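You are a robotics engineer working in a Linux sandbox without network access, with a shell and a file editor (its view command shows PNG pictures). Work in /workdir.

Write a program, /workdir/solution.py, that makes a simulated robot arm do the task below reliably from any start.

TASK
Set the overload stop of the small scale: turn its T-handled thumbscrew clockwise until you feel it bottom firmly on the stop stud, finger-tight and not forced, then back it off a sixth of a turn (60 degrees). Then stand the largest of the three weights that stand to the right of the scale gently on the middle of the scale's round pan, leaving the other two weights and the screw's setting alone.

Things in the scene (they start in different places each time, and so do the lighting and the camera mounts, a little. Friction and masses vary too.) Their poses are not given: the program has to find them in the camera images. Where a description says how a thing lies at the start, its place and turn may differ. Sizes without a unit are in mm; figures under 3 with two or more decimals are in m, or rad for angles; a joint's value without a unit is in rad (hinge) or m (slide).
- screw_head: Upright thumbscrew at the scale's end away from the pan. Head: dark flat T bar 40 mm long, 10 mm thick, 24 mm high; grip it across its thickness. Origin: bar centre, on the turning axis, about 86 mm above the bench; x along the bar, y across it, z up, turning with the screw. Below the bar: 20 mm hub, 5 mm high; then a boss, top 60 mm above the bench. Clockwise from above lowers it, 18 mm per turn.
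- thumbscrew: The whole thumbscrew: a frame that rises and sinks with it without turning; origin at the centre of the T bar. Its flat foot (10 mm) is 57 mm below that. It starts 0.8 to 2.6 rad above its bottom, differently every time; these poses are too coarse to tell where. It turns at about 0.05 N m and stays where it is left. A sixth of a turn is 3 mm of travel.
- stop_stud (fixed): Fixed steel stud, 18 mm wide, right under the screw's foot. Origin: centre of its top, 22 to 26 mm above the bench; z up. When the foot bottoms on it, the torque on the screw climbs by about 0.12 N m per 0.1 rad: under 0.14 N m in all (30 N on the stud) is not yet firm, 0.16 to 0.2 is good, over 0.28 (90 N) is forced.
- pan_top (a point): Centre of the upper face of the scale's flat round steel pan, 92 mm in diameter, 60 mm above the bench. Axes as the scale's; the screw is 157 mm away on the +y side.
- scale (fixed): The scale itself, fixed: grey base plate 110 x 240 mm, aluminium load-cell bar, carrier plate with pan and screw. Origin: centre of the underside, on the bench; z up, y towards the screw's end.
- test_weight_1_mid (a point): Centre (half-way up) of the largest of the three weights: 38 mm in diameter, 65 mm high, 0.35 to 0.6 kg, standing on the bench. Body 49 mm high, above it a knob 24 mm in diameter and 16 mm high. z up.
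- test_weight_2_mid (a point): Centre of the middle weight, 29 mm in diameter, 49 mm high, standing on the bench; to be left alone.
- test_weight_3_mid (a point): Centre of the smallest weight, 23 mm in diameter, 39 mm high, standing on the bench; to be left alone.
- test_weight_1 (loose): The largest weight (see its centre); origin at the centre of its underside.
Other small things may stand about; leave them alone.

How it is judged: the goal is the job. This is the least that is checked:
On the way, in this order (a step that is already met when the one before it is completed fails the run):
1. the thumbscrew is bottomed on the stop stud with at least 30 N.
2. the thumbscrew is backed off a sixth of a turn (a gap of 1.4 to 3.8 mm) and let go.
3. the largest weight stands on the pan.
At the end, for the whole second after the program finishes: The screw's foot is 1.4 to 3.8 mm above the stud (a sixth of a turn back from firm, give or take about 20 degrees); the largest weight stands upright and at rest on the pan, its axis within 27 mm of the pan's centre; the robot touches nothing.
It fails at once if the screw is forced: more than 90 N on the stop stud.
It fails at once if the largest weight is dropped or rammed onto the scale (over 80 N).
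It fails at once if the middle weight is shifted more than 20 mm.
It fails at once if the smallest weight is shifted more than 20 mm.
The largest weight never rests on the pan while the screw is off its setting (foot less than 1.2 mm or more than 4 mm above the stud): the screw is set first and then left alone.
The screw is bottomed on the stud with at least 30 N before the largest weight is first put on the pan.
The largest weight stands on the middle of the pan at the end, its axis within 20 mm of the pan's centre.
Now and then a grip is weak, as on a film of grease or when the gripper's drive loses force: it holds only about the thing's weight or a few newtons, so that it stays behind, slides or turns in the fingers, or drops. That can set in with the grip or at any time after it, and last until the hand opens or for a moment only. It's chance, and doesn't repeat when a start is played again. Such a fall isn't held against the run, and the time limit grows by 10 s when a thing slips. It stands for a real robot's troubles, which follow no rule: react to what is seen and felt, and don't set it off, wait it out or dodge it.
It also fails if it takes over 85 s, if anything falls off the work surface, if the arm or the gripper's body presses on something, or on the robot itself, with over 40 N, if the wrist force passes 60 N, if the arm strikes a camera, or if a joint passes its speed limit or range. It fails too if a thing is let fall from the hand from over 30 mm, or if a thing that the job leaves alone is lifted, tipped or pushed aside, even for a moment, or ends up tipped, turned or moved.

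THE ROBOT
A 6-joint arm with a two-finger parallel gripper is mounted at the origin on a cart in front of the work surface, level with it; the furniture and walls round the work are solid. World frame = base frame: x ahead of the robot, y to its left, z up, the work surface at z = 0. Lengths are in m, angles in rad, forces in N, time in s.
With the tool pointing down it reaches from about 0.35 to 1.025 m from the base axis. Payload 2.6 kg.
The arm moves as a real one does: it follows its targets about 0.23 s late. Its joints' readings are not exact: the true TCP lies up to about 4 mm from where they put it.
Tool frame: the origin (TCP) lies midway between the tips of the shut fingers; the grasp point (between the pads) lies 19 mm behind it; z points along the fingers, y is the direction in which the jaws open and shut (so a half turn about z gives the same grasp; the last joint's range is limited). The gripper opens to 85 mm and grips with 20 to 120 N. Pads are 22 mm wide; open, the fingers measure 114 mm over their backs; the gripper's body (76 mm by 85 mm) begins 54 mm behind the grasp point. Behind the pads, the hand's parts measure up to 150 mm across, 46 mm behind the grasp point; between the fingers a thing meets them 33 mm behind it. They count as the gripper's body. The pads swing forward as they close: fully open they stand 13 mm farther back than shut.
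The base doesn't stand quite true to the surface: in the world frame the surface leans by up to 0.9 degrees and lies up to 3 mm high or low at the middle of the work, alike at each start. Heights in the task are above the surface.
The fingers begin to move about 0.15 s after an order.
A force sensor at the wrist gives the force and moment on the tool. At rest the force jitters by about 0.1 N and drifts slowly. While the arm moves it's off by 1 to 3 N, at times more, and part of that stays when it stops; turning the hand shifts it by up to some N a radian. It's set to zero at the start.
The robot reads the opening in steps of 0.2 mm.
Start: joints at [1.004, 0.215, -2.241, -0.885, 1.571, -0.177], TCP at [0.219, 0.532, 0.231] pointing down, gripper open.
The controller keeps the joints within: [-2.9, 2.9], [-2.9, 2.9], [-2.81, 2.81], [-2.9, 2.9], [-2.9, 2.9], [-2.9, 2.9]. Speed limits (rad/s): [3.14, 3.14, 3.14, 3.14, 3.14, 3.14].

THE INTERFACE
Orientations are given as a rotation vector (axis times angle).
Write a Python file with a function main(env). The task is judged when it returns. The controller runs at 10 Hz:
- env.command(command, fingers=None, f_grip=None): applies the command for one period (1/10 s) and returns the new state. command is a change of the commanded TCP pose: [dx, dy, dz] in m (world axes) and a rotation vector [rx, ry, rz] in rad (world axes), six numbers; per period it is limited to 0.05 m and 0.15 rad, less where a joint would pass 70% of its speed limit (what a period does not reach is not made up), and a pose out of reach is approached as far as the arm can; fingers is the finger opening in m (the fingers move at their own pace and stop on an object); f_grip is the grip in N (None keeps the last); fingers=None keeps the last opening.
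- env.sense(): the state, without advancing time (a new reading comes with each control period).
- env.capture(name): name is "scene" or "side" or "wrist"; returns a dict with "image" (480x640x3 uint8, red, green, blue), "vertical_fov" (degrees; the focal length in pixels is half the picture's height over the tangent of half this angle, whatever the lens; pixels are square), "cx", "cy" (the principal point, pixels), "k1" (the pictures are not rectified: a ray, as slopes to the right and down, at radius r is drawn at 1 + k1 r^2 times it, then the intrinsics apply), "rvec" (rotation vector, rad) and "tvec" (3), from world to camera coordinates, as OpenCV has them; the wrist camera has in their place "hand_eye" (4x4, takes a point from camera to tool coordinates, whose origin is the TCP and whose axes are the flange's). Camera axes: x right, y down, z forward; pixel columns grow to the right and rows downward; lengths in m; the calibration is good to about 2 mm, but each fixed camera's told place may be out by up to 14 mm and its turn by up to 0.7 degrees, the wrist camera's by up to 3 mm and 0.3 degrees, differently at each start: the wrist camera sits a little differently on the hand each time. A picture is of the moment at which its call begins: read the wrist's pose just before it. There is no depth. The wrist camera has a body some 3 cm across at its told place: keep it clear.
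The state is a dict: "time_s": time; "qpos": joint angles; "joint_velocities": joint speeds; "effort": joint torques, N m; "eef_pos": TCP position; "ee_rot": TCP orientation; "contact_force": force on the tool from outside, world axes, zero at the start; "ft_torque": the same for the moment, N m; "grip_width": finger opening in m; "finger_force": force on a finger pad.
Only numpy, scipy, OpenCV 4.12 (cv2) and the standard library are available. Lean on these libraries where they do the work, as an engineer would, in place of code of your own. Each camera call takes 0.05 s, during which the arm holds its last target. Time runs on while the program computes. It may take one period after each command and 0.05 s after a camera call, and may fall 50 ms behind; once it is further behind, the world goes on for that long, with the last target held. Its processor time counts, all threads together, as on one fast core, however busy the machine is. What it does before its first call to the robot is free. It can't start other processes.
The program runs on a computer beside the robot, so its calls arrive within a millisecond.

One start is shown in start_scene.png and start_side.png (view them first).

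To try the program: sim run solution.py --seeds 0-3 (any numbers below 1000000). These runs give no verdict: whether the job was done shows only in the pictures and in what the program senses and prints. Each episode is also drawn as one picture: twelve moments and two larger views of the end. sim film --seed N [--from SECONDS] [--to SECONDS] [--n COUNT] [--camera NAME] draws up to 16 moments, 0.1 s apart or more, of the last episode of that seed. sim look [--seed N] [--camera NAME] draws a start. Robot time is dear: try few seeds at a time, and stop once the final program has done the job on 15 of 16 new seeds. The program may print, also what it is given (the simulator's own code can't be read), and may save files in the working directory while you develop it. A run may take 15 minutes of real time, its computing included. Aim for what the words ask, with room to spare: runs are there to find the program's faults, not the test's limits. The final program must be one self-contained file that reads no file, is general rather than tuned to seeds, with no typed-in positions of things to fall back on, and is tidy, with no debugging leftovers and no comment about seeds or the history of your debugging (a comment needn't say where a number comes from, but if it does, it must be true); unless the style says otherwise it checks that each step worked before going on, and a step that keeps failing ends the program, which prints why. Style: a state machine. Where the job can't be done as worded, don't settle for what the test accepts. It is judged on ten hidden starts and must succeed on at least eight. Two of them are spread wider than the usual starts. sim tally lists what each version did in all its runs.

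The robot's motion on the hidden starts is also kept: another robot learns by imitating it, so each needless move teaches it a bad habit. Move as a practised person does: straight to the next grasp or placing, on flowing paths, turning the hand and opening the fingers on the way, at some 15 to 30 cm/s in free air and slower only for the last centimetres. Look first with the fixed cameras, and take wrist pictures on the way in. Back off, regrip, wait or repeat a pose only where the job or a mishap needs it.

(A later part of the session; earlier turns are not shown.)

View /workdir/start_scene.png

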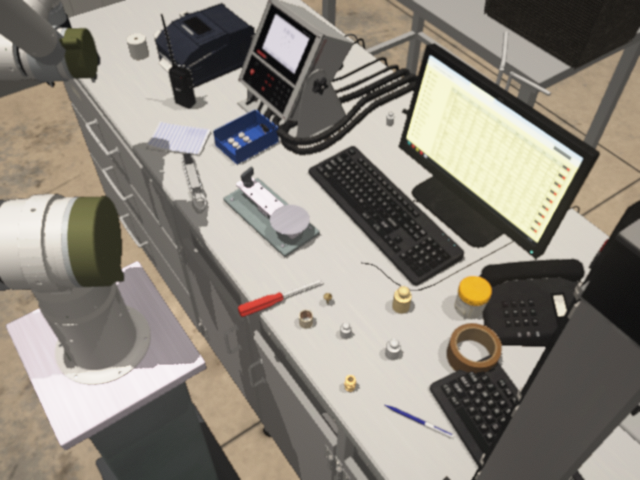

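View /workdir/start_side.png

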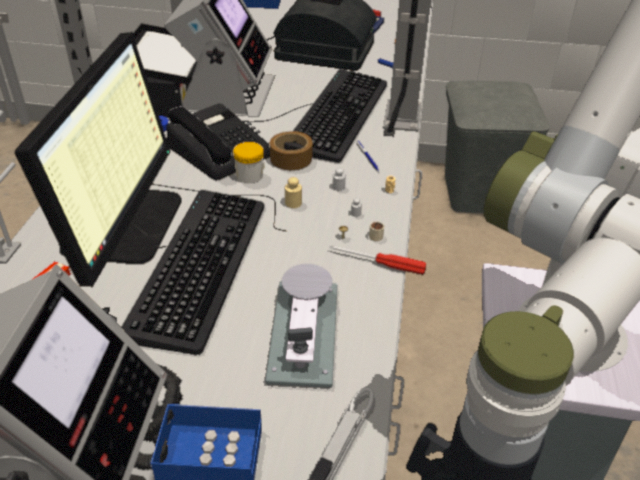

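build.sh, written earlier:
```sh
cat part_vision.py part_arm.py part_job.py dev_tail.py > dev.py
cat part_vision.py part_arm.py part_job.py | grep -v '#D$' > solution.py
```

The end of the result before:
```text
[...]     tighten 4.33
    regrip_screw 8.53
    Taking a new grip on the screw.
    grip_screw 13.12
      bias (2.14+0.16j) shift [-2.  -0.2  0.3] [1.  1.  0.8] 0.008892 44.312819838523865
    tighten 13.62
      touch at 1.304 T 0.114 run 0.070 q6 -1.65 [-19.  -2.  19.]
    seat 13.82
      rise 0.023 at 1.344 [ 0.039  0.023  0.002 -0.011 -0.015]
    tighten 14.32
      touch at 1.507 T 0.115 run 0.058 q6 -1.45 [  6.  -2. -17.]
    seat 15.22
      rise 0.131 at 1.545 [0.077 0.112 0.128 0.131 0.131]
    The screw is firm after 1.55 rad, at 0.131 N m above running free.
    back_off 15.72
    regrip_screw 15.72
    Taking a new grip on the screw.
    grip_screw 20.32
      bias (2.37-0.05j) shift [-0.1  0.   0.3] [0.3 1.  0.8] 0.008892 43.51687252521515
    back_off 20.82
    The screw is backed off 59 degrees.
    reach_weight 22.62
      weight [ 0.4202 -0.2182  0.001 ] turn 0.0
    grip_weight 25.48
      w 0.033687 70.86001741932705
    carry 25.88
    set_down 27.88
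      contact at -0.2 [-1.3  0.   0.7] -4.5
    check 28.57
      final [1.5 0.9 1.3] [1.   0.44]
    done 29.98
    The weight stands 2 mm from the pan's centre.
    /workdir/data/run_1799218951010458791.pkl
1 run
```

```bash
cd /workdir; awk 'length>120{print FILENAME": "FNR}' solution.py; grep -n "DBG\|LOG\|show()" solution.py; sed -n '/- the arm$/,$p' solution.py
```

```text
solution.py: 457
# ---------------------------------------------------------------- the arm

PERIOD = 0.1
CRUISE, ACCELERATION, TURN_RATE = 0.27, 0.7, 1.05
WRIST_RANGE = 2.87
JOINT_RANGES, JOINT_STEP = np.array([2.88, 2.88, 2.80, 2.88, 2.88]), 0.2
# Link lengths, fitted to the arm's joint and TCP readings.
SHOULDER_HEIGHT, SIDE_OFFSET, UPPER_ARM, FOREARM, WRIST_LINK, HAND_LENGTH = 0.3252, 0.1015, 0.4439, 0.374, 0.2344, 0.2381


def attitude_of(yaw, lean):
    """The hand pointing down, leant about the axis of its jaws, then turned about the vertical."""
    return Rotation.from_euler("xyz", [np.pi, lean, yaw])


def joints_for(position, yaw, lean=0.0):
    """Inverse kinematics with the elbow up. The last joint counts whole turns of the yaw."""
    x_axis, _, z_axis = attitude_of(yaw, lean).as_matrix().T
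    x, y, z = position - HAND_LENGTH * z_axis
    reach = np.sqrt(x * x + y * y - SIDE_OFFSET ** 2)
    base = np.arctan2(y, x) - np.arctan2(SIDE_OFFSET, reach)
    outward = np.array([np.cos(base), np.sin(base), 0.0])
    pitch = np.arctan2(-z_axis[2], z_axis @ outward)
    link = np.sin(pitch) * outward + up(np.cos(pitch))
    u, v = reach - WRIST_LINK * np.sin(pitch), z - SHOULDER_HEIGHT - WRIST_LINK * np.cos(pitch)
    bend = np.arccos(np.clip((u * u + v * v - UPPER_ARM ** 2 - FOREARM ** 2) / (2 * UPPER_ARM * FOREARM), -1, 1))
    shoulder = np.arctan2(u, v) - np.arctan2(FOREARM * np.sin(bend), UPPER_ARM + FOREARM * np.cos(bend))
    tilt = np.arccos(z_axis @ np.cross(outward, up(1)))
    roll = np.arctan2(x_axis @ np.cross(z_axis, link), x_axis @ link)
    return np.array([base, shoulder, -bend, pitch - shoulder - bend, tilt, base - yaw + wrap(roll - base + yaw)])


def wrist_angle(position, yaw, lean=0.0):
    return joints_for(position, yaw, lean)[5]


def cramped(position, yaw, lean):
    """Whether a pose is so near the base that the arm cannot fold far enough."""
    return (np.abs(joints_for(position, yaw, lean)[:5]) > JOINT_RANGES).any()


def smoothstep(u):
    u = np.clip(u, 0, 1)
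    return u * u * (3 - 2 * u)


class Path:
    """A timed path through waypoints with rounded corners; the hand turns from one (yaw, lean) to
    another on the way, but not at the start of a first rise or at the end of the last descent."""

    def __init__(self, waypoints, angles, speed=CRUISE, rounding=0.06):
        w = np.array(waypoints)
        points, u = [w[:1]], np.linspace(0, 1, 12)[:, None]
        for before, corner, after in zip(w, w[1:], w[2:]):
            enter, leave = (corner + limit((end - corner) / 2, rounding) for end in (before, after))
            points.append((1 - u) ** 2 * enter + 2 * u * (1 - u) * corner + u ** 2 * leave)
        points = np.vstack(points + [w[-1:]])
        run = np.r_[0, np.cumsum(np.linalg.norm(np.diff(points, axis=0), axis=1) + 1e-7)]
        s = np.linspace(0, run[-1], 200)
        self.points = np.column_stack([np.interp(s, run, axis) for axis in points.T])
        start = np.linalg.norm(w[1] - w[0]) / 2 if len(w) > 3 else 0.0
        stop = run[-1] - (np.linalg.norm(w[-1] - w[-2]) * 0.6 if len(w) > 2 else 0.0)
        share = np.clip((s - start) / (stop - start), 0, 1)
        self.angles = angles[0] + np.outer((share + smoothstep(share)) / 2, np.subtract(angles[1], angles[0]))
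        middle, turn = (s[1:] + s[:-1]) / 2, np.linalg.norm(np.diff(self.angles, axis=0), axis=1)
        pace = np.minimum(np.sqrt(2 * ACCELERATION * middle), np.sqrt(ACCELERATION * (run[-1] - middle) / 2))
        self.times = np.r_[0, np.cumsum(np.maximum(np.diff(s) / np.minimum(pace, speed), turn / TURN_RATE))]
        self.duration = self.times[-1]

    def at(self, t):
        """x, y, z, yaw and lean at a time."""
        return np.array([np.interp(t, self.times, column) for column in np.hstack([self.points, self.angles]).T])


class Arm:
    """The robot: keeps the commanded pose and the force sensor's zero."""

    def __init__(self, env):
        self.env, self.state = env, env.sense()
        self.opening, self.grip = None, None
        self.target, self.attitude = self.position.copy(), Rotation.from_rotvec(self.state["ee_rot"])
        self.target_yaw = self.start_yaw = self.heading(self.attitude)
        self.target_lean = 0.0
        self.recent = deque([self.state], maxlen=30)
        self.hand_eye = None
        self.bias, self.force_zero, self.twist_zero = 0j, np.zeros(3), 0.0

    @staticmethod
    def heading(attitude):
        x_axis = attitude.apply([1, 0, 0])
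        return np.arctan2(x_axis[1], x_axis[0])

    @property
    def position(self):
        return np.array(self.state["eef_pos"])

    @property
    def yaw(self):
        return self.target_yaw + wrap(self.heading(Rotation.from_rotvec(self.state["ee_rot"])) - self.target_yaw)

    @property
    def width(self):
        return self.state["grip_width"]

    @property
    def squeeze(self):
        return self.state["finger_force"]

    def step(self, target=None, yaw=None, lean=None):
        """One control period towards a pose, no farther than the controller will go in full, and
        swerving outwards if the pose is cramped. Tells whether the target has got there."""
        now = np.r_[self.target, self.target_yaw, self.target_lean]
        goal = np.r_[self.target if target is None else target,
                     now[3] if yaw is None else yaw, now[4] if lean is None else lean]
        for _ in range(40):
            if not cramped(goal[:3], *goal[3:]):
                break
            goal[:2] += 0.003 * unit(goal[:2])
        change = np.r_[limit(goal[:3] - now[:3], 0.04), limit(goal[3:] - now[3:], 0.125)]
        swing = np.abs(joints_for((now + change)[:3], *(now + change)[3:]) - joints_for(now[:3], *now[3:])).max()
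        change *= min(1.0, JOINT_STEP / (swing + 1e-9))
        self.target, (self.target_yaw, self.target_lean) = (now + change)[:3], (now + change)[3:]
        attitude = attitude_of(self.target_yaw, self.target_lean)
        turn, self.attitude = (attitude * self.attitude.inv()).as_rotvec(), attitude
        self.state = self.env.command(np.r_[change[:3], turn], fingers=self.opening, f_grip=self.grip)
        self.recent.append(self.state)
        return np.allclose(now + change, goal)

    def hold(self, periods):
        for _ in range(periods):
            self.step()

    def close_fingers(self):
        """Waits for fingers that have been told to close to squeeze something or stop."""
        for _ in range(8):
            width = self.width
            self.step()
            if self.squeeze > 0.9 * self.grip or abs(self.width - width) < 0.0005:
                return

    def turn_to(self, yaw):
        start, steps = self.target_yaw, int(1.5 * abs(yaw - self.target_yaw) / 0.12) + 1
        for u in np.arange(1, steps + 1) / steps:
            self.step(yaw=start + smoothstep(u) * (yaw - start))

    def path(self, waypoints, yaw=None, lean=None, **shape):
        now = (self.target_yaw, self.target_lean)
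        return Path([self.target] + waypoints,
                    (now, (now[0] if yaw is None else yaw, now[1] if lean is None else lean)), **shape)

    def move(self, waypoints, yaw=None, lean=None):
        for _ in self.follow(self.path(waypoints, yaw, lean)):
            pass

    def follow(self, path, correction=lambda: np.zeros(4)):
        """Runs along a path, easing in a correction (x, y, z, yaw) that may change on the way.
        Yields the time left after each period."""
        t, shift, clock = 0.0, np.zeros(4), self.env.sense()["time_s"] - PERIOD
        while True:
            now = self.env.sense()["time_s"]
            t, clock = t + np.clip(now - clock, PERIOD, 1.4 * PERIOD), now
            shift += (correction() - shift) * (0.5 if t < path.duration else 1.0)
            goal = path.at(t) + np.r_[shift, 0.0]
            arrived = self.step(goal[:3], *goal[3:])
            yield path.duration - t
            if t >= path.duration and arrived:
                return

    def fixed_views(self):
        return [View(self.env.capture(name)) for name in ("scene", "side")]

    def snapshot(self):
        """Takes a wrist picture; gives a function that makes its view, so the work can be put off."""
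        state = self.env.sense()
        shot, hand = self.env.capture("wrist"), pose(state["eef_pos"], state["ee_rot"])
        return lambda: View(shot, hand @ self.hand_eye, hand, state["grip_width"])

    def mean(self, key, count):
        return np.mean([s[key] for s in list(self.recent)[-count:]], 0)

    def drift(self, yaw):
        """The sensor's offset turns with the hand, so it shows as a force that depends on the yaw."""
        force = self.bias * (np.exp(1j * yaw) - np.exp(1j * self.start_yaw))
        return np.array([force.real, force.imag, 0.0])

    def learn_drift(self, count):
        fx, fy, _ = self.mean("contact_force", count)
        chord = np.exp(1j * self.yaw) - np.exp(1j * self.start_yaw)
        self.bias = complex(fx, fy) * chord.conjugate() / (abs(chord) ** 2 + 0.05)

    def tare(self, count):
        self.force_zero = self.mean("contact_force", count) - self.drift(self.yaw)
        self.twist_zero = self.mean("ft_torque", count + 1)[2]

    def force(self, count=1):
        return self.mean("contact_force", count) - self.drift(self.yaw) - self.force_zero

    def twist(self, count=1):
        """The moment on the hand about the vertical."""
        return self.mean("ft_torque", count)[2] - self.twist_zero


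# ---------------------------------------------------------------- the job

SCREW_OPENING, SCREW_GRIP, SCREW_TCP_HEIGHT = 0.036, 40, 0.081
LEAST_TRAVEL, MOST_TRAVEL, BACK_OFF = 0.8, 2.6, np.pi / 3
FREE_TORQUE, STUD_STIFFNESS = 0.07, 1.9  # N m and N m/rad, as the wrist sensor feels them
TOUCH_RISE, FIRM_RISE = 0.04, 0.13  # N m above the torque of running free
WEIGHT_OPENING, WEIGHT_GRIP, WEIGHT_TCP_HEIGHT, TOPPLED_TCP_HEIGHT = 0.056, 70, 0.023, 0.008
KNOB_WIDTH, EMPTY_WIDTH = 0.028, 0.012  # openings below which the fingers hold only the knob; nothing
CARRY_HEIGHT, TRAVEL_HEIGHT = 0.085, 0.145  # of the weight's foot; of the empty hand
SLIP_MARGIN = 0.012  # extra height for a weight that is sliding in the fingers
CENTRED = 0.014  # the weight's greatest distance from the middle of the pan
BUMP = 12  # N; an upward force that ends a descent
ATTEMPTS = 6


class Tracker:
    """Refines a model's parameters with wrist pictures taken on the way in."""

    def __init__(self, model, guess, spread):
        self.model, self.guess, self.params, self.spread = model, guess.copy(), guess.copy(), spread
        self.views = []

    def update(self, view):
        if not (self.views and self.refine(self.params, self.views[-3:] + [view])):
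            params = slide_to_match(self.model, self.params, view, 44)
            if self.model is SCALE:
                params[4] = best_bar_yaw(params, [view])
            self.refine(params, [view])

    def refine(self, params, views):
        params, support = fit(self.model, params, views, self.spread)
        if support[0] > 0.55:
            self.params, self.views = params, views
        return support[0] > 0.55

    def correction(self):
        change = self.params - self.guess
        return np.r_[change[:3], change[4] if self.model is SCALE else 0.0]


class Job:
    """The state machine. Each state is a method that gives the next state, or None at the end."""

    def __init__(self, env):
        self.arm = Arm(env)
        self.scale_seen = self.weight_seen = None  # as each fixed camera has them
        self.camera_errors = None  # how far each fixed camera misplaces things
        self.scale = None  # position, yaw, the bar's yaw
        self.origin = None  # the hand's yaw that goes with the screw's starting angle
        self.free_travel = 0.0  # how far the screw is sure to turn without bottoming
        self.torques, self.running = [], FREE_TORQUE  # (angle, torque) in this grip; the free-running torque
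        self.firm = None  # the screw's angle when finger-tight
        self.weight = self.toppled_yaw = self.clutter = None
        self.hang = None  # from the TCP to the held weight's foot

    def run(self):
        state, visits = self.look, Counter()
        while state:
            visits[state] += 1
            if visits[state] > ATTEMPTS:
                raise Failure(f"the step '{state.__name__}' keeps failing")
            state = state()

    def approach(self, path, tracker, hover):
        """Follows a path to a grasp, steering by wrist pictures. Gives up above it if they show
        nothing, or when the fingers meet something."""
        arm, goal, picture = self.arm, path.points[-1], None
        for time_left in arm.follow(path, tracker.correction):
            if picture:
                tracker.update(picture())
                picture = None
            elif time_left > 0.3 and np.linalg.norm((arm.position - goal)[:2]) < 0.15:
                picture = arm.snapshot()
            if not tracker.views and time_left < 1.0 and arm.target[2] < goal[2] + hover:
                return False
            if time_left < 1.0 and arm.force()[2] > BUMP:
                arm.step(arm.position)
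                return False
        return True

    def overhead(self, place, height=TRAVEL_HEIGHT):
        return np.r_[place[:2], self.scale[2] + height]

    def let_go_and_rise(self, opening):
        arm = self.arm
        arm.opening = opening
        arm.hold(2)
        arm.move([self.overhead(arm.target, TRAVEL_HEIGHT + 0.02)])
        if arm.target_lean:
            arm.move([arm.target + up(0.01)], lean=0.0)
        arm.hold(1)

    @property
    def pan(self):
        return transform(pose(self.scale[:3], up(self.scale[3])), np.array([0, -PAN_OFFSET, PAN_HEIGHT]))

    def look(self):
        """Finds the scale and the largest weight with the fixed cameras."""
        arm = self.arm
        views = arm.fixed_views()
        if arm.hand_eye is None:
            arm.hand_eye = calibrate_wrist_camera(arm.env.capture("wrist"), arm.width)
        self.scale_seen, self.weight_seen = find_scale(views), find_weight(views)
        if self.scale_seen is None or self.weight_seen is None:
            return self.look
        self.clutter = clutter_round(views, self.weight_seen)
        self.scale = self.scale_seen.mean(0)
        return self.reach_screw

    # -- the screw

    @property
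    def turned(self):
        """How far the screw in the hand stands clockwise of its start."""
        return self.origin - self.arm.yaw

    def bar_held(self):
        return abs(self.arm.width - BAR_THICKNESS + 0.001) < 0.0016 and self.arm.squeeze > SCREW_GRIP / 2

    def roomy_yaw(self, place, bar_yaw):
        """Of the grasps half a turn apart, the one that leaves the wrist room to turn both ways."""
        yaws = bar_yaw + np.pi * np.arange(-3, 4)
        angles = np.array([wrist_angle(place, yaw) for yaw in yaws])
        return yaws[np.argmax(np.where(angles < 0.38, angles, -np.inf))]

    def reach_screw(self):
< truncated lines 330-336 >
....let_go_and_rise(SCREW_OPENING)
            return self.look
        self.free_travel = LEAST_TRAVEL if self.origin is None else 0.0
        self.scale, self.origin, self.firm = tracker.params, arm.target_yaw, None
        arm.hold(2)
        return self.grip_screw

    def grip_screw(self):
        arm = self.arm
        arm.opening, arm.grip = 0.0, SCREW_GRIP
        arm.hold(2)
        arm.learn_drift(3)
        arm.tare(3)
        self.torques = []
        arm.close_fingers()
        on_something_else = arm.width > BAR_THICKNESS + 0.005 and arm.squeeze > SCREW_GRIP / 2
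        if on_something_else or arm.width < BAR_THICKNESS / 2:
            self.let_go_and_rise(SCREW_OPENING)
            return self.reach_screw
        if not self.bar_held():
            return self.regrip_screw
        arm.step(np.r_[arm.position[:2], arm.target[2]])  # the bar has centred the hand
        return self.tighten if self.firm is None else self.back_off

    def regrip_screw(self):
        """Takes the bar afresh, after a weak grip or with the wrist at the end of its range."""
        print("Taking a new grip on the screw.")
        arm = self.arm
        behind = np.arctan(max(arm.width - BAR_THICKNESS, 0) / 0.022)  # the bar has pried the pads apart
        bar_yaw = arm.yaw + (behind if self.firm is None else -behind)
        room = WRIST_RANGE + arm.state["qpos"][5] * (-1 if self.firm is None else 1)
        flip = 0.0 if room > (0.4 if self.firm is None else BACK_OFF) else np.pi * np.sign(arm.state["qpos"][5])
        arm.opening = 0.056 if flip else SCREW_OPENING
        for _ in range(3):
            arm.step(yaw=bar_yaw)
        arm.turn_to(bar_yaw + flip)
        arm.opening = SCREW_OPENING
        arm.hold(3)
        self.origin += flip
        return self.grip_screw

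    def turn_screw(self, angle):
        """One period of turning clockwise, along the thread and yielding to large forces."""
        arm = self.arm
        force = arm.force()
        give = limit(1e-5 * (force - limit(force, 6.0)), 0.0003)
        arm.step(arm.target - up(angle * LEAD) + give, arm.target_yaw - angle)

    def screw_torque(self, count=1):
        """The torque that drives the screw; on so steep a thread an axial push counts too."""
        return self.arm.twist(count) + LEAD * self.arm.force(count)[2]

    def tighten(self):
        """Turns clockwise until the torque rises above that of running free."""
        arm, start = self.arm, self.turned
        while True:
            sure_travel = self.free_travel - 0.05 - (self.origin - arm.target_yaw)
            self.turn_screw(np.clip(0.25 * sure_travel, 0.023, 0.06))
            if not self.bar_held():
                return self.regrip_screw
            angle, torque = self.turned, self.screw_torque()
            self.running = running_torque(self.torques, angle)
            if angle > start + 0.01:
                self.torques.append((angle, torque))
            if torque - self.running > (TOUCH_RISE if angle > self.free_travel / 2 else 2 * TOUCH_RISE):
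                return self.seat
            if angle > MOST_TRAVEL + 0.8:
                raise Failure("the screw turns on without bottoming")
            if arm.state["qpos"][5] > WRIST_RANGE - 0.12:
                return self.regrip_screw

    def seat(self):
        """Nudges the screw on until it is finger-tight. The hand never eases back meanwhile, for
        the friction would then reverse and hide the load."""
        arm = self.arm
        rise, least = self.screw_torque() - self.running, 0.022  # the turning hand needs this angle to stop
        for _ in range(4):
            nudge = max(min(FIRM_RISE - rise, 0.1) / STUD_STIFFNESS, least)
            felt = []
            for angle in (arm.target_yaw - arm.yaw + nudge, 0, 0, 0, 0):
                self.turn_screw(angle)
                if not self.bar_held():
                    return self.regrip_screw
                felt.append(self.screw_torque(2) - self.running)
            rise, least = max(felt[1:]), 0.012
            if rise > FIRM_RISE - 0.01:
                self.firm = self.turned
                print(f"The screw is firm after {self.firm:.2f} rad, at {rise:.3f} N m above running free.")
                return self.back_off
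            if rise < TOUCH_RISE:
                return self.tighten
        raise Failure("the screw does not come firm")

    def back_off(self):
        arm = self.arm
        start, goal = arm.target_yaw, self.origin - self.firm + BACK_OFF
        if wrist_angle(arm.target, goal) < -WRIST_RANGE:
            return self.regrip_screw
        steps = max(3, int(13 * abs(goal - start)) + 1)
        for u in np.arange(1, steps + 9) / steps:
            self.turn_screw(arm.target_yaw - (start + smoothstep(u) * (goal - start)))
            if not self.bar_held():
                return self.regrip_screw
            if u > 1 and abs(arm.yaw - goal) < 0.03:
                break
        else:
            return self.back_off
        arm.opening = SCREW_OPENING
        arm.hold(2)
        print(f"The screw is backed off {np.degrees(self.firm - self.turned):.0f} degrees.")
        self.camera_errors = self.scale_seen[:, :3] - self.scale[:3]
        self.weight = (self.weight_seen - self.camera_errors).mean(0)
        return self.reach_weight

    # -- the weight

    def reach_weight(self):
        """Goes to the standing weight, turning the hand no more than its neighbours require."""
        arm = self.arm
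        grasp = self.weight + up(WEIGHT_TCP_HEIGHT)
        if cramped(grasp, arm.target_yaw, 0.0):
            raise Failure("the weight is too near the robot's base")
        yaws = arm.target_yaw + np.radians(np.arange(-180, 181, 5))
        strain = np.max([np.abs(wrist_angle(place, 0.0) - yaws) for place in (grasp, self.pan)], 0)
        yaw = yaws[np.argmin(crowding(self.clutter, yaws) + 5 * np.abs(yaws - arm.target_yaw) + 1e3 * (strain > 2.7))]
        path = arm.path([self.overhead(arm.target), self.overhead(grasp), grasp], yaw)
        arm.opening = WEIGHT_OPENING
        tracker = Tracker(WEIGHT, self.weight, (0.01, 0.01, 0.002))
        if not self.approach(path, tracker, 0.07):
            return self.search_weight
        self.weight = tracker.params
        arm.hold(1)
        return self.grip_weight

    def grip_weight(self):
        arm = self.arm
        arm.opening, arm.grip = 0.0, WEIGHT_GRIP
        arm.hold(2)
        arm.tare(2)
        arm.close_fingers()
        if not KNOB_WIDTH < arm.width < 0.044:
            return self.search_weight
        if arm.squeeze < WEIGHT_GRIP / 2:
            arm.opening = WEIGHT_OPENING
            arm.hold(4)
            return self.grip_weight
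        self.hang = (self.weight - arm.position) * [0, 0, 1]
        return self.carry if self.toppled_yaw is None else self.right_weight

    def carry(self):
        """Lifts the weight over to the pan, watching it in the fingers."""
        arm, grasped, slipping, picture = self.arm, self.hang.copy(), False, None
        above = self.pan - grasped + up(0.004)
        height = max(CARRY_HEIGHT, self.weight[2] - self.scale[2] + 0.015) - grasped[2]
        path = arm.path([self.overhead(arm.target, height), self.overhead(above, height), above],
                        speed=0.22, rounding=0.035)

        def make_room():
            return np.r_[0, 0, grasped[2] - self.hang[2] + SLIP_MARGIN * slipping, 0]
        for count, _ in enumerate(arm.follow(path, make_room)):
            if arm.width < EMPTY_WIDTH:
                return self.search_weight
            if picture:
                self.watch_weight(*picture)
            if arm.width < KNOB_WIDTH:
                self.hang[2] = min(self.hang[2], 0.008 - WEIGHT_HEIGHT)
            slipping |= self.hang[2] < grasped[2] - 0.004 or arm.squeeze < WEIGHT_GRIP / 2
            if slipping and np.linalg.norm((arm.position - self.weight)[:2]) < 0.02:
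                return self.put_back
            picture = (arm.position, arm.snapshot()) if count % 4 == 2 else None
        return self.set_down

    def watch_weight(self, hand, picture):
        """Measures how far the weight has slid down in the fingers."""
        view = picture()
        fits = [fit(WEIGHT, hand + self.hang - up(slide), [view], (0.0005, 0.0005, 0.01), (6, 2), 6)
                for slide in (0.0, 0.012, 0.024)]
        foot, support = max(fits, key=lambda result: result[1].sum())
        if support[0] > 0.5 and foot[2] - hand[2] < self.hang[2] - 0.0025:
            self.hang[2] = foot[2] - hand[2]

    def lower_onto(self, surface):
        """Creeps down until the surface is felt to take the weight, then stops pressing."""
        arm = self.arm
        hanging = arm.force(3)[2]
        while arm.target[2] > surface[2] + 0.012 and arm.width > EMPTY_WIDTH:
            high = arm.position[2] + self.hang[2] - surface[2] > 0.008
            arm.step(arm.target - up(0.0025 if high else 0.0012))
            if arm.force()[2] > max(hanging + 2.5, -1.0):
                break
        arm.opening = WEIGHT_OPENING
        arm.step(np.r_[arm.target[:2], arm.position[2]])

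    def put_back(self):
        """Stands a slipping weight where it came from, to take it afresh."""
        arm = self.arm
        above = np.r_[self.weight[:2], min(arm.position[2], self.weight[2] + WEIGHT_HEIGHT - 0.005)]
        for _ in arm.follow(arm.path([above], speed=0.12)):
            if arm.width < EMPTY_WIDTH or arm.force()[2] > BUMP:
                return self.search_weight
        self.lower_onto(self.weight)
        return self.search_weight

    def set_down(self):
        self.lower_onto(self.pan)
        return self.check

    def check(self):
        """Lets go, and sees from above that the weight stands in the middle of the pan."""
        self.let_go_and_rise(WEIGHT_OPENING)
        view = self.arm.snapshot()()
        foot, support = fit(WEIGHT, slide_to_match(WEIGHT, self.pan, view, 24), [view], (0.01, 0.01, 0.002))
        self.weight = foot
        return self.done if support[0] > 0.7 and np.linalg.norm(foot - self.pan) < CENTRED else self.search_weight

    def done(self):
        print(f"The weight stands {1000 * np.linalg.norm((self.weight - self.pan)[:2]):.0f} mm from the pan's centre.")

    # -- a weight that has got away

    def surface_under(self, middle):
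        """The point of the pan, base plate or bench that carries a weight with its middle there."""
        x, y, _ = transform(np.linalg.inv(pose(self.scale[:3], up(self.scale[3]))), middle)
        if np.hypot(x, y + PAN_OFFSET) < PAN_RADIUS and middle[2] > PAN_HEIGHT:
            return self.overhead(middle, PAN_HEIGHT)
        on_plate = abs(x) < PLATE[:, 0].max() and PLATE[:, 1].min() < y < PLATE[:, 1].max()
        return self.overhead(middle, PLATE[:, 2].max() if on_plate else 0.0)

    def search_weight(self):
        """Looks for the weight with all cameras, then from straight above for how it stands or lies."""
        print("The weight is not where it should be; looking for it.")
        arm = self.arm
        self.let_go_and_rise(WEIGHT_OPENING)
        views = arm.fixed_views()
        for view, error in zip(views, self.camera_errors):
            view.to_camera = view.to_camera @ pose(error, up(0))
        middle = find_brass(views + [arm.snapshot()()], arm.position)
        if middle is None:
            arm.move([arm.target - 0.08 * unit(arm.target * [1, 1, 0]) + up(0.06)])  # the hand may hide it
            return self.search_weight
        if np.linalg.norm((middle - arm.position)[:2]) > 0.04:
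            arm.move([self.overhead(middle, TRAVEL_HEIGHT + 0.02)])
            arm.hold(2)
        model, params, support = weight_pose(arm.snapshot()(), self.surface_under(middle))
        for _ in range(12 if model is TOPPLED_WEIGHT else 0):  # it may still be rolling
            arm.hold(2)
            before = params
            model, params, support = weight_pose(arm.snapshot()(), before[:3])
            if np.linalg.norm((params[:3] - before[:3])) < 0.001:
                break
        if support[0] < 0.6:
            return self.search_weight
        self.weight = params[:3]
        self.toppled_yaw = params[3] if model is TOPPLED_WEIGHT else None
        if model is TOPPLED_WEIGHT:
            return self.reach_toppled
        if np.linalg.norm(self.weight - self.pan) < CENTRED:
            return self.done
        self.clutter = clutter_round(views, [self.weight] * 2)
        return self.reach_weight

    def reach_toppled(self):
        """Comes at a lying weight leaning a little over its knob, which saves leaning later."""
        arm = self.arm
        grasp, angle = self.weight + up(TOPPLED_TCP_HEIGHT), wrist_angle(self.weight, self.toppled_yaw)
        yaw = self.toppled_yaw + angle - np.clip(wrap(angle), -2.8, 2.8)
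        lean = next((lean for lean in np.radians([20, 10]) if not cramped(grasp + up(0.05), yaw, lean)), 0.0)
        if cramped(grasp + up(0.05), yaw, lean):
            raise Failure("the weight has rolled out of reach")
        arm.move([self.overhead(grasp)], yaw)
        arm.move([grasp + up(0.06), grasp + up(0.03)], lean=lean)
        arm.hold(1)
        arm.tare(1)
        for _ in arm.follow(arm.path([grasp], speed=0.025)):
            if arm.force()[2] > BUMP:
                return self.search_weight
        arm.hold(1)
        return self.grip_weight

    def right_weight(self):
        """Takes the lying weight over the pan and leans the hand, away from the screw, to stand it up."""
        arm = self.arm
        foot = transform(pose(self.weight, up(self.toppled_yaw)), TOPPLE[:3, 3])
        in_hand = attitude_of(arm.target_yaw, arm.target_lean).inv().apply(foot - arm.position)
        lean = max(arm.target_lean - np.pi / 2, np.radians(-75))
        yaws = np.radians(np.arange(110, 55, -10))
        yaw = next((yaw for yaw in yaws if wrist_angle(self.pan + up(0.025), yaw, lean) > -2.8), yaws[-1])
        self.hang = attitude_of(yaw, lean).apply(in_hand)
        above = self.pan - self.hang + up(0.010)
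        for leg in (([self.overhead(arm.target, 0.10)], None, 0.0),
                    ([self.overhead(above, 0.125)], yaw, 0.0),
                    ([self.overhead(above, 0.12), above], yaw, lean)):
            for _ in arm.follow(arm.path(*leg)):
                if arm.width < EMPTY_WIDTH:
                    return self.search_weight
        arm.hold(2)
        arm.tare(2)
        return self.set_down


def running_torque(samples, angle):
    """The torque to expect at this angle if the screw still runs free; the sensor drifts as it turns."""
    recent = np.array([(a - angle, t) for a, t in samples if 0.08 < angle - a < 0.55])
    if len(recent) < 3:
        return FREE_TORQUE
    a, t = recent.T
    slope = (a - a.mean()) @ t / (len(a) * a.var() + 0.05)
    return t.mean() - slope * a.mean()


def main(env):
    try:
        Job(env).run()
    except Failure as failure:
        print(f"Stopped: {failure}.")
```

```bash
cd /workdir; python3 - <<'E'
def rep(a,b):
    global s
    assert a in s,a
    s=s.replace(a,b)
s=open('part_arm.py').read()
rep("SHOULDER_HEIGHT, SIDE_OFFSET, UPPER_ARM, FOREARM, WRIST_LINK, HAND_LENGTH = 0.3252, 0.1015, 0.4439, 0.374, 0.2344, 0.2381","SHOULDER_HEIGHT, SIDE_OFFSET = 0.3252, 0.1015\nUPPER_ARM, FOREARM, WRIST_LINK, HAND_LENGTH = 0.4439, 0.3740, 0.2344, 0.2381")
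open('part_arm.py','w').write(s)
s=open('part_job.py').read()
rep("""            if torque - self.running > (TOUCH_RISE if angle > self.free_travel / 2 else 2 * TOUCH_RISE):""","""            running_known = len(self.torques) > 8
            if torque - self.running > (TOUCH_RISE if running_known else 2 * TOUCH_RISE):""")
rep("        if arm.target_lean:\n","        if abs(arm.target_lean) > 0.01:\n")
rep("        return abs(self.arm.width - BAR_THICKNESS + 0.001) < 0.0016 and self.arm.squeeze > SCREW_GRIP / 2","""        \"\"\"A sound grip presses the pads into the bar; a weak one is pried open by it.\"\"\"
        return -0.0026 < self.arm.width - BAR_THICKNESS < 0.0006 and self.arm.squeeze > SCREW_GRIP / 2""")
open('part_job.py','w').write(s)
E
sh build.sh; sim run solution.py --seeds 100-107
```

```text
seed 100: ran (26.0 s, 0.35 s of it while the program computed)
  peaks (forces smoothed over 0.04 s; joint_speed as a share of its limit): {'wrist_N': 38.59, 'joint_speed': 0.34}
  printed:
    The screw is firm after 1.33 rad, at 0.140 N m above running free.
    The screw is backed off 60 degrees.
    The weight is not where it should be; looking for it.
    The weight stands 2 mm from the pan's centre.
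seed 101: ran (19.77 s, 0.28 s of it while the program computed)
  peaks (forces smoothed over 0.04 s; joint_speed as a share of its limit): {'wrist_N': 24.85, 'joint_speed': 0.34}
  printed:
    The screw is firm after 1.12 rad, at 0.151 N m above running free.
    The screw is backed off 60 degrees.
    The weight stands 2 mm from the pan's centre.
seed 102: ran (19.82 s, 0.27 s of it while the program computed)
  peaks (forces smoothed over 0.04 s; joint_speed as a share of its limit): {'wrist_N': 19.85, 'joint_speed': 0.34}
  printed:
    The screw is firm after 1.08 rad, at 0.139 N m above running free.
    The screw is backed off 60 degrees.
    The weight stands 2 mm from the pan's centre.
seed 103: ran (23.69 s, 0.29 s of it while the program computed)
  peaks (forces smoothed over 0.04 s; joint_speed as a share of its limit): {'wrist_N': 19.38, 'joint_speed': 0.34}
  printed:
    The screw is firm after 1.95 rad, at 0.135 N m above running free.
    The screw is backed off 60 degrees.
    The weight stands 2 mm from the pan's centre.
seed 104: ran (20.45 s, 0.3 s of it while the program computed)
  peaks (forces smoothed over 0.04 s; joint_speed as a share of its limit): {'wrist_N': 16.83, 'joint_speed': 0.34}
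  printed:
    The screw is firm after 1.41 rad, at 0.138 N m above running free.
    The screw is backed off 60 degrees.
    The weight stands 2 mm from the pan's centre.
seed 105: ran (20.27 s, 0.27 s of it while the program computed)
  peaks (forces smoothed over 0.04 s; joint_speed as a share of its limit): {'wrist_N': 15.37, 'joint_speed': 0.34}
  printed:
    The screw is firm after 1.25 rad, at 0.163 N m above running free.
    The screw is backed off 60 degrees.
    The weight stands 2 mm from the pan's centre.
seed 106: ran (23.99 s, 0.29 s of it while the program computed)
  peaks (forces smoothed over 0.04 s; joint_speed as a share of its limit): {'wrist_N': 16.29, 'joint_speed': 0.34}
  printed:
    The screw is firm after 2.08 rad, at 0.140 N m above running free.
    The screw is backed off 60 degrees.
    The weight stands 3 mm from the pan's centre.
seed 107: ran (23.12 s, 0.27 s of it while the program computed)
  peaks (forces smoothed over 0.04 s; joint_speed as a share of its limit): {'wrist_N': 18.07, 'joint_speed': 0.34}
  printed:
    The screw is firm after 2.00 rad, at 0.154 N m above running free.
    The screw is backed off 60 degrees.
    The weight stands 1 mm from the pan's centre.
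seed 100 drawn, picture: /workdir/pics/film_64_100.png
seed 101 drawn, picture: /workdir/pics/film_64_101.png
seed 102 drawn, picture: /workdir/pics/film_64_102.png
seed 103 drawn, picture: /workdir/pics/film_64_103.png
seed 104 drawn, picture: /workdir/pics/film_64_104.png
seed 105 drawn, picture: /workdir/pics/film_64_105.png
seed 106 drawn, picture: /workdir/pics/film_64_106.png
seed 107 drawn, picture: /workdir/pics/film_64_107.png
8 run
```

```bash
cd /workdir; sim film --seed 100 --from 13.4 --to 16.4 --n 16 --camera wrist; sim tally | tail -2
```

View /workdir/pics/film_64_100.png

```text
picture: /workdir/pics/part_2_100.png
version 13, devg.py: 1 runs, on seeds 15; peak wrist force 35 N, highest fall 0 mm, largest shift of a thing to be left alone 0 mm
version 14, solution.py as it stands: 8 runs, on seeds 100-107; peak wrist force 39 N, highest fall 0 mm, largest shift of a thing to be left alone 0 mm
```

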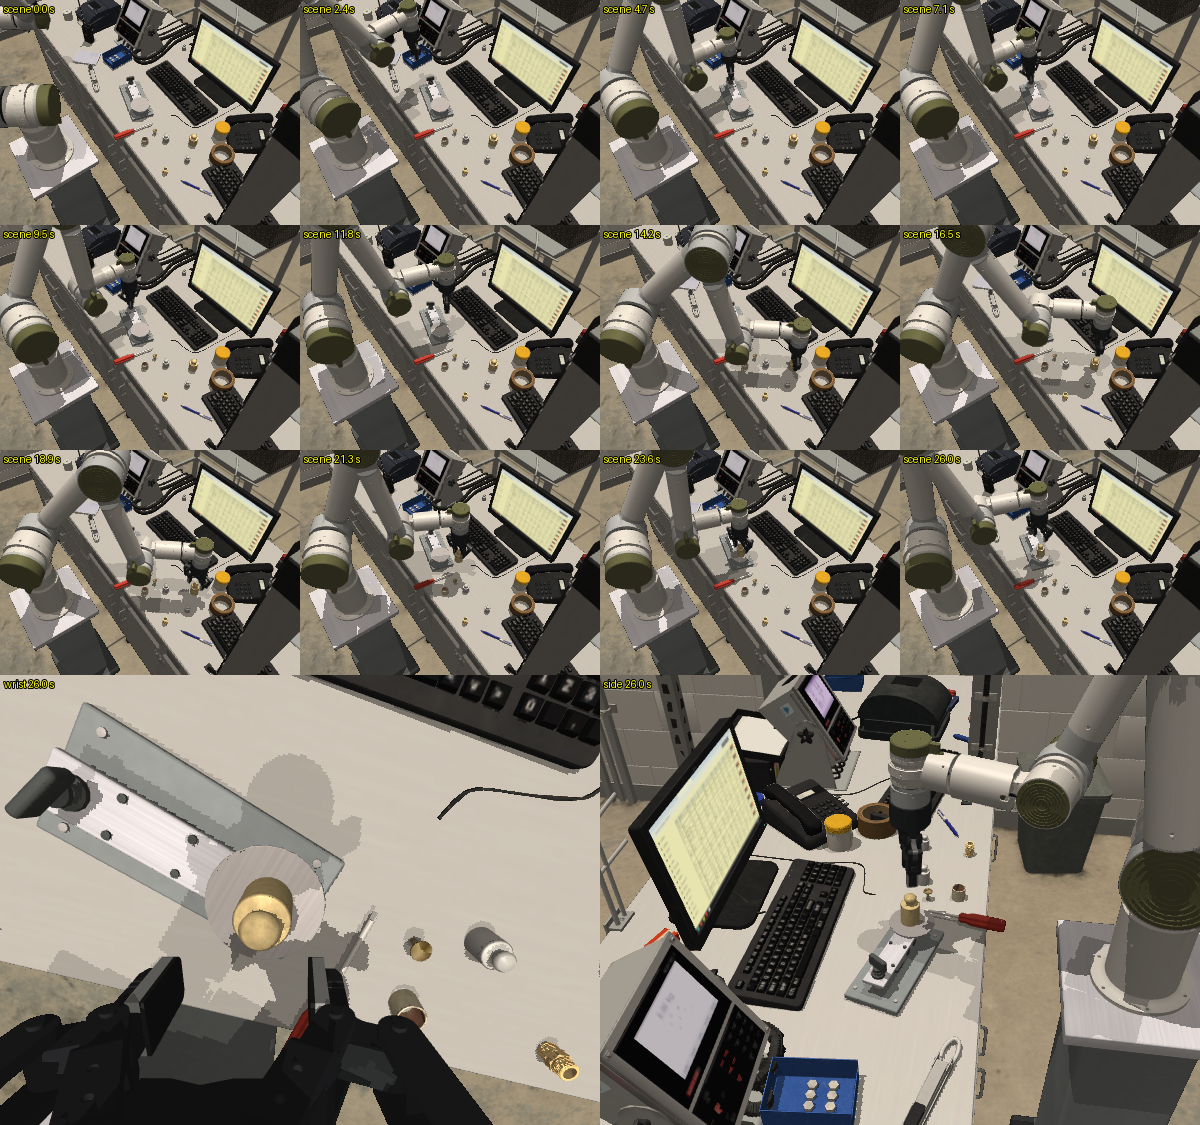

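View /workdir/pics/part_2_100.png

```bash
cd /workdir; sim run dev.py --seeds 100
```

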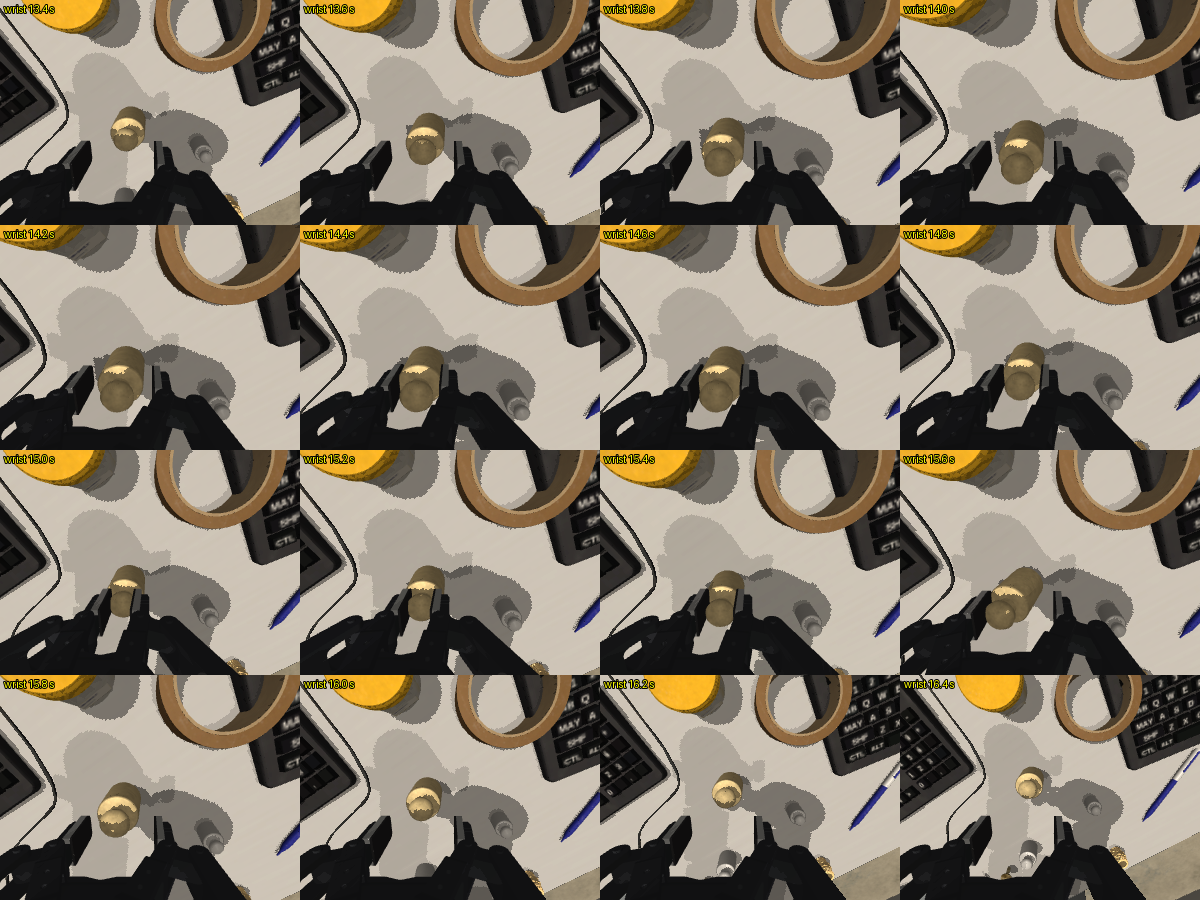

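```text
seed 100: ran (20.57 s, 0.27 s of it while the program computed)
  peaks (forces smoothed over 0.04 s; joint_speed as a share of its limit): {'wrist_N': 18.73, 'joint_speed': 0.34}
  printed:
    look 0.0
    reach_screw 0.0
      fit 1 [ 0.497   0.1142  0.002  -0.2641 -0.336 ] [0.75 0.62 0.52 0.96 0.9 ]
      fit 2 [ 0.4968  0.1127  0.0013 -0.2637 -0.2574] [0.57 0.81 0.5  0.96 0.83]
      fit 3 [ 0.4964  0.1124  0.0019 -0.2618 -0.2876] [0.5  0.95 0.43 0.58 0.95]
      fit 1 [ 0.4957  0.1123  0.0018 -0.2581 -0.3466] [0.6  0.89 0.45 0.94 0.95]
      fit 2 [ 0.4952  0.1127  0.0013 -0.2564 -0.3252] [1.   1.   0.42 0.88 0.96]
      fit 3 [ 0.495   0.113   0.0012 -0.2567 -0.3227] [1.   0.96 0.44 0.64 0.98]
    grip_screw 3.77
      bias (-2.88-1.77j) shift [-0.2 -0.3 -0.2] [1.2 0.3 1.9] 0.008892 43.105732798576355
    tighten 4.27
      touch at 1.276 T 0.107 run 0.064 q6 1.62 [-11.  -8.   5.]
    seat 8.37
      rise 0.140 at 1.319 [0.068 0.103 0.116 0.135 0.14 ]
    The screw is firm after 1.32 rad, at 0.140 N m above running free.
    back_off 8.87
    The screw is backed off 60 degrees.
    reach_weight 10.67
      weight [ 0.5492 -0.3297  0.0012] turn 0.0
      fit 1 [ 0.5504 -0.3323 -0.0028] [0.66 0.  ]
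      fit 2 [ 0.5501 -0.3321 -0.0023] [0.69 0.  ]
      fit 3 [ 0.55   -0.3303  0.0013] [0.74 0.  ]
      fit 4 [ 0.5497 -0.3292  0.0011] [0.79 0.44]
      fit 4 [ 0.5491 -0.3281  0.0001] [1.   0.94]
    grip_weight 13.92
      w 0.033687 70.8920985320583
    carry 14.32
    set_down 17.02
      contact at 0.1 [-1.2 -0.1  2.6] -5.8
    check 17.82
      final [1.7 1.3 1.8] [1.   0.44]
    done 19.22
    The weight stands 2 mm from the pan's centre.
    /workdir/data/run_1799219123156581768.pkl
seed 100 drawn, picture: /workdir/pics/film_65_100.png
1 run
```

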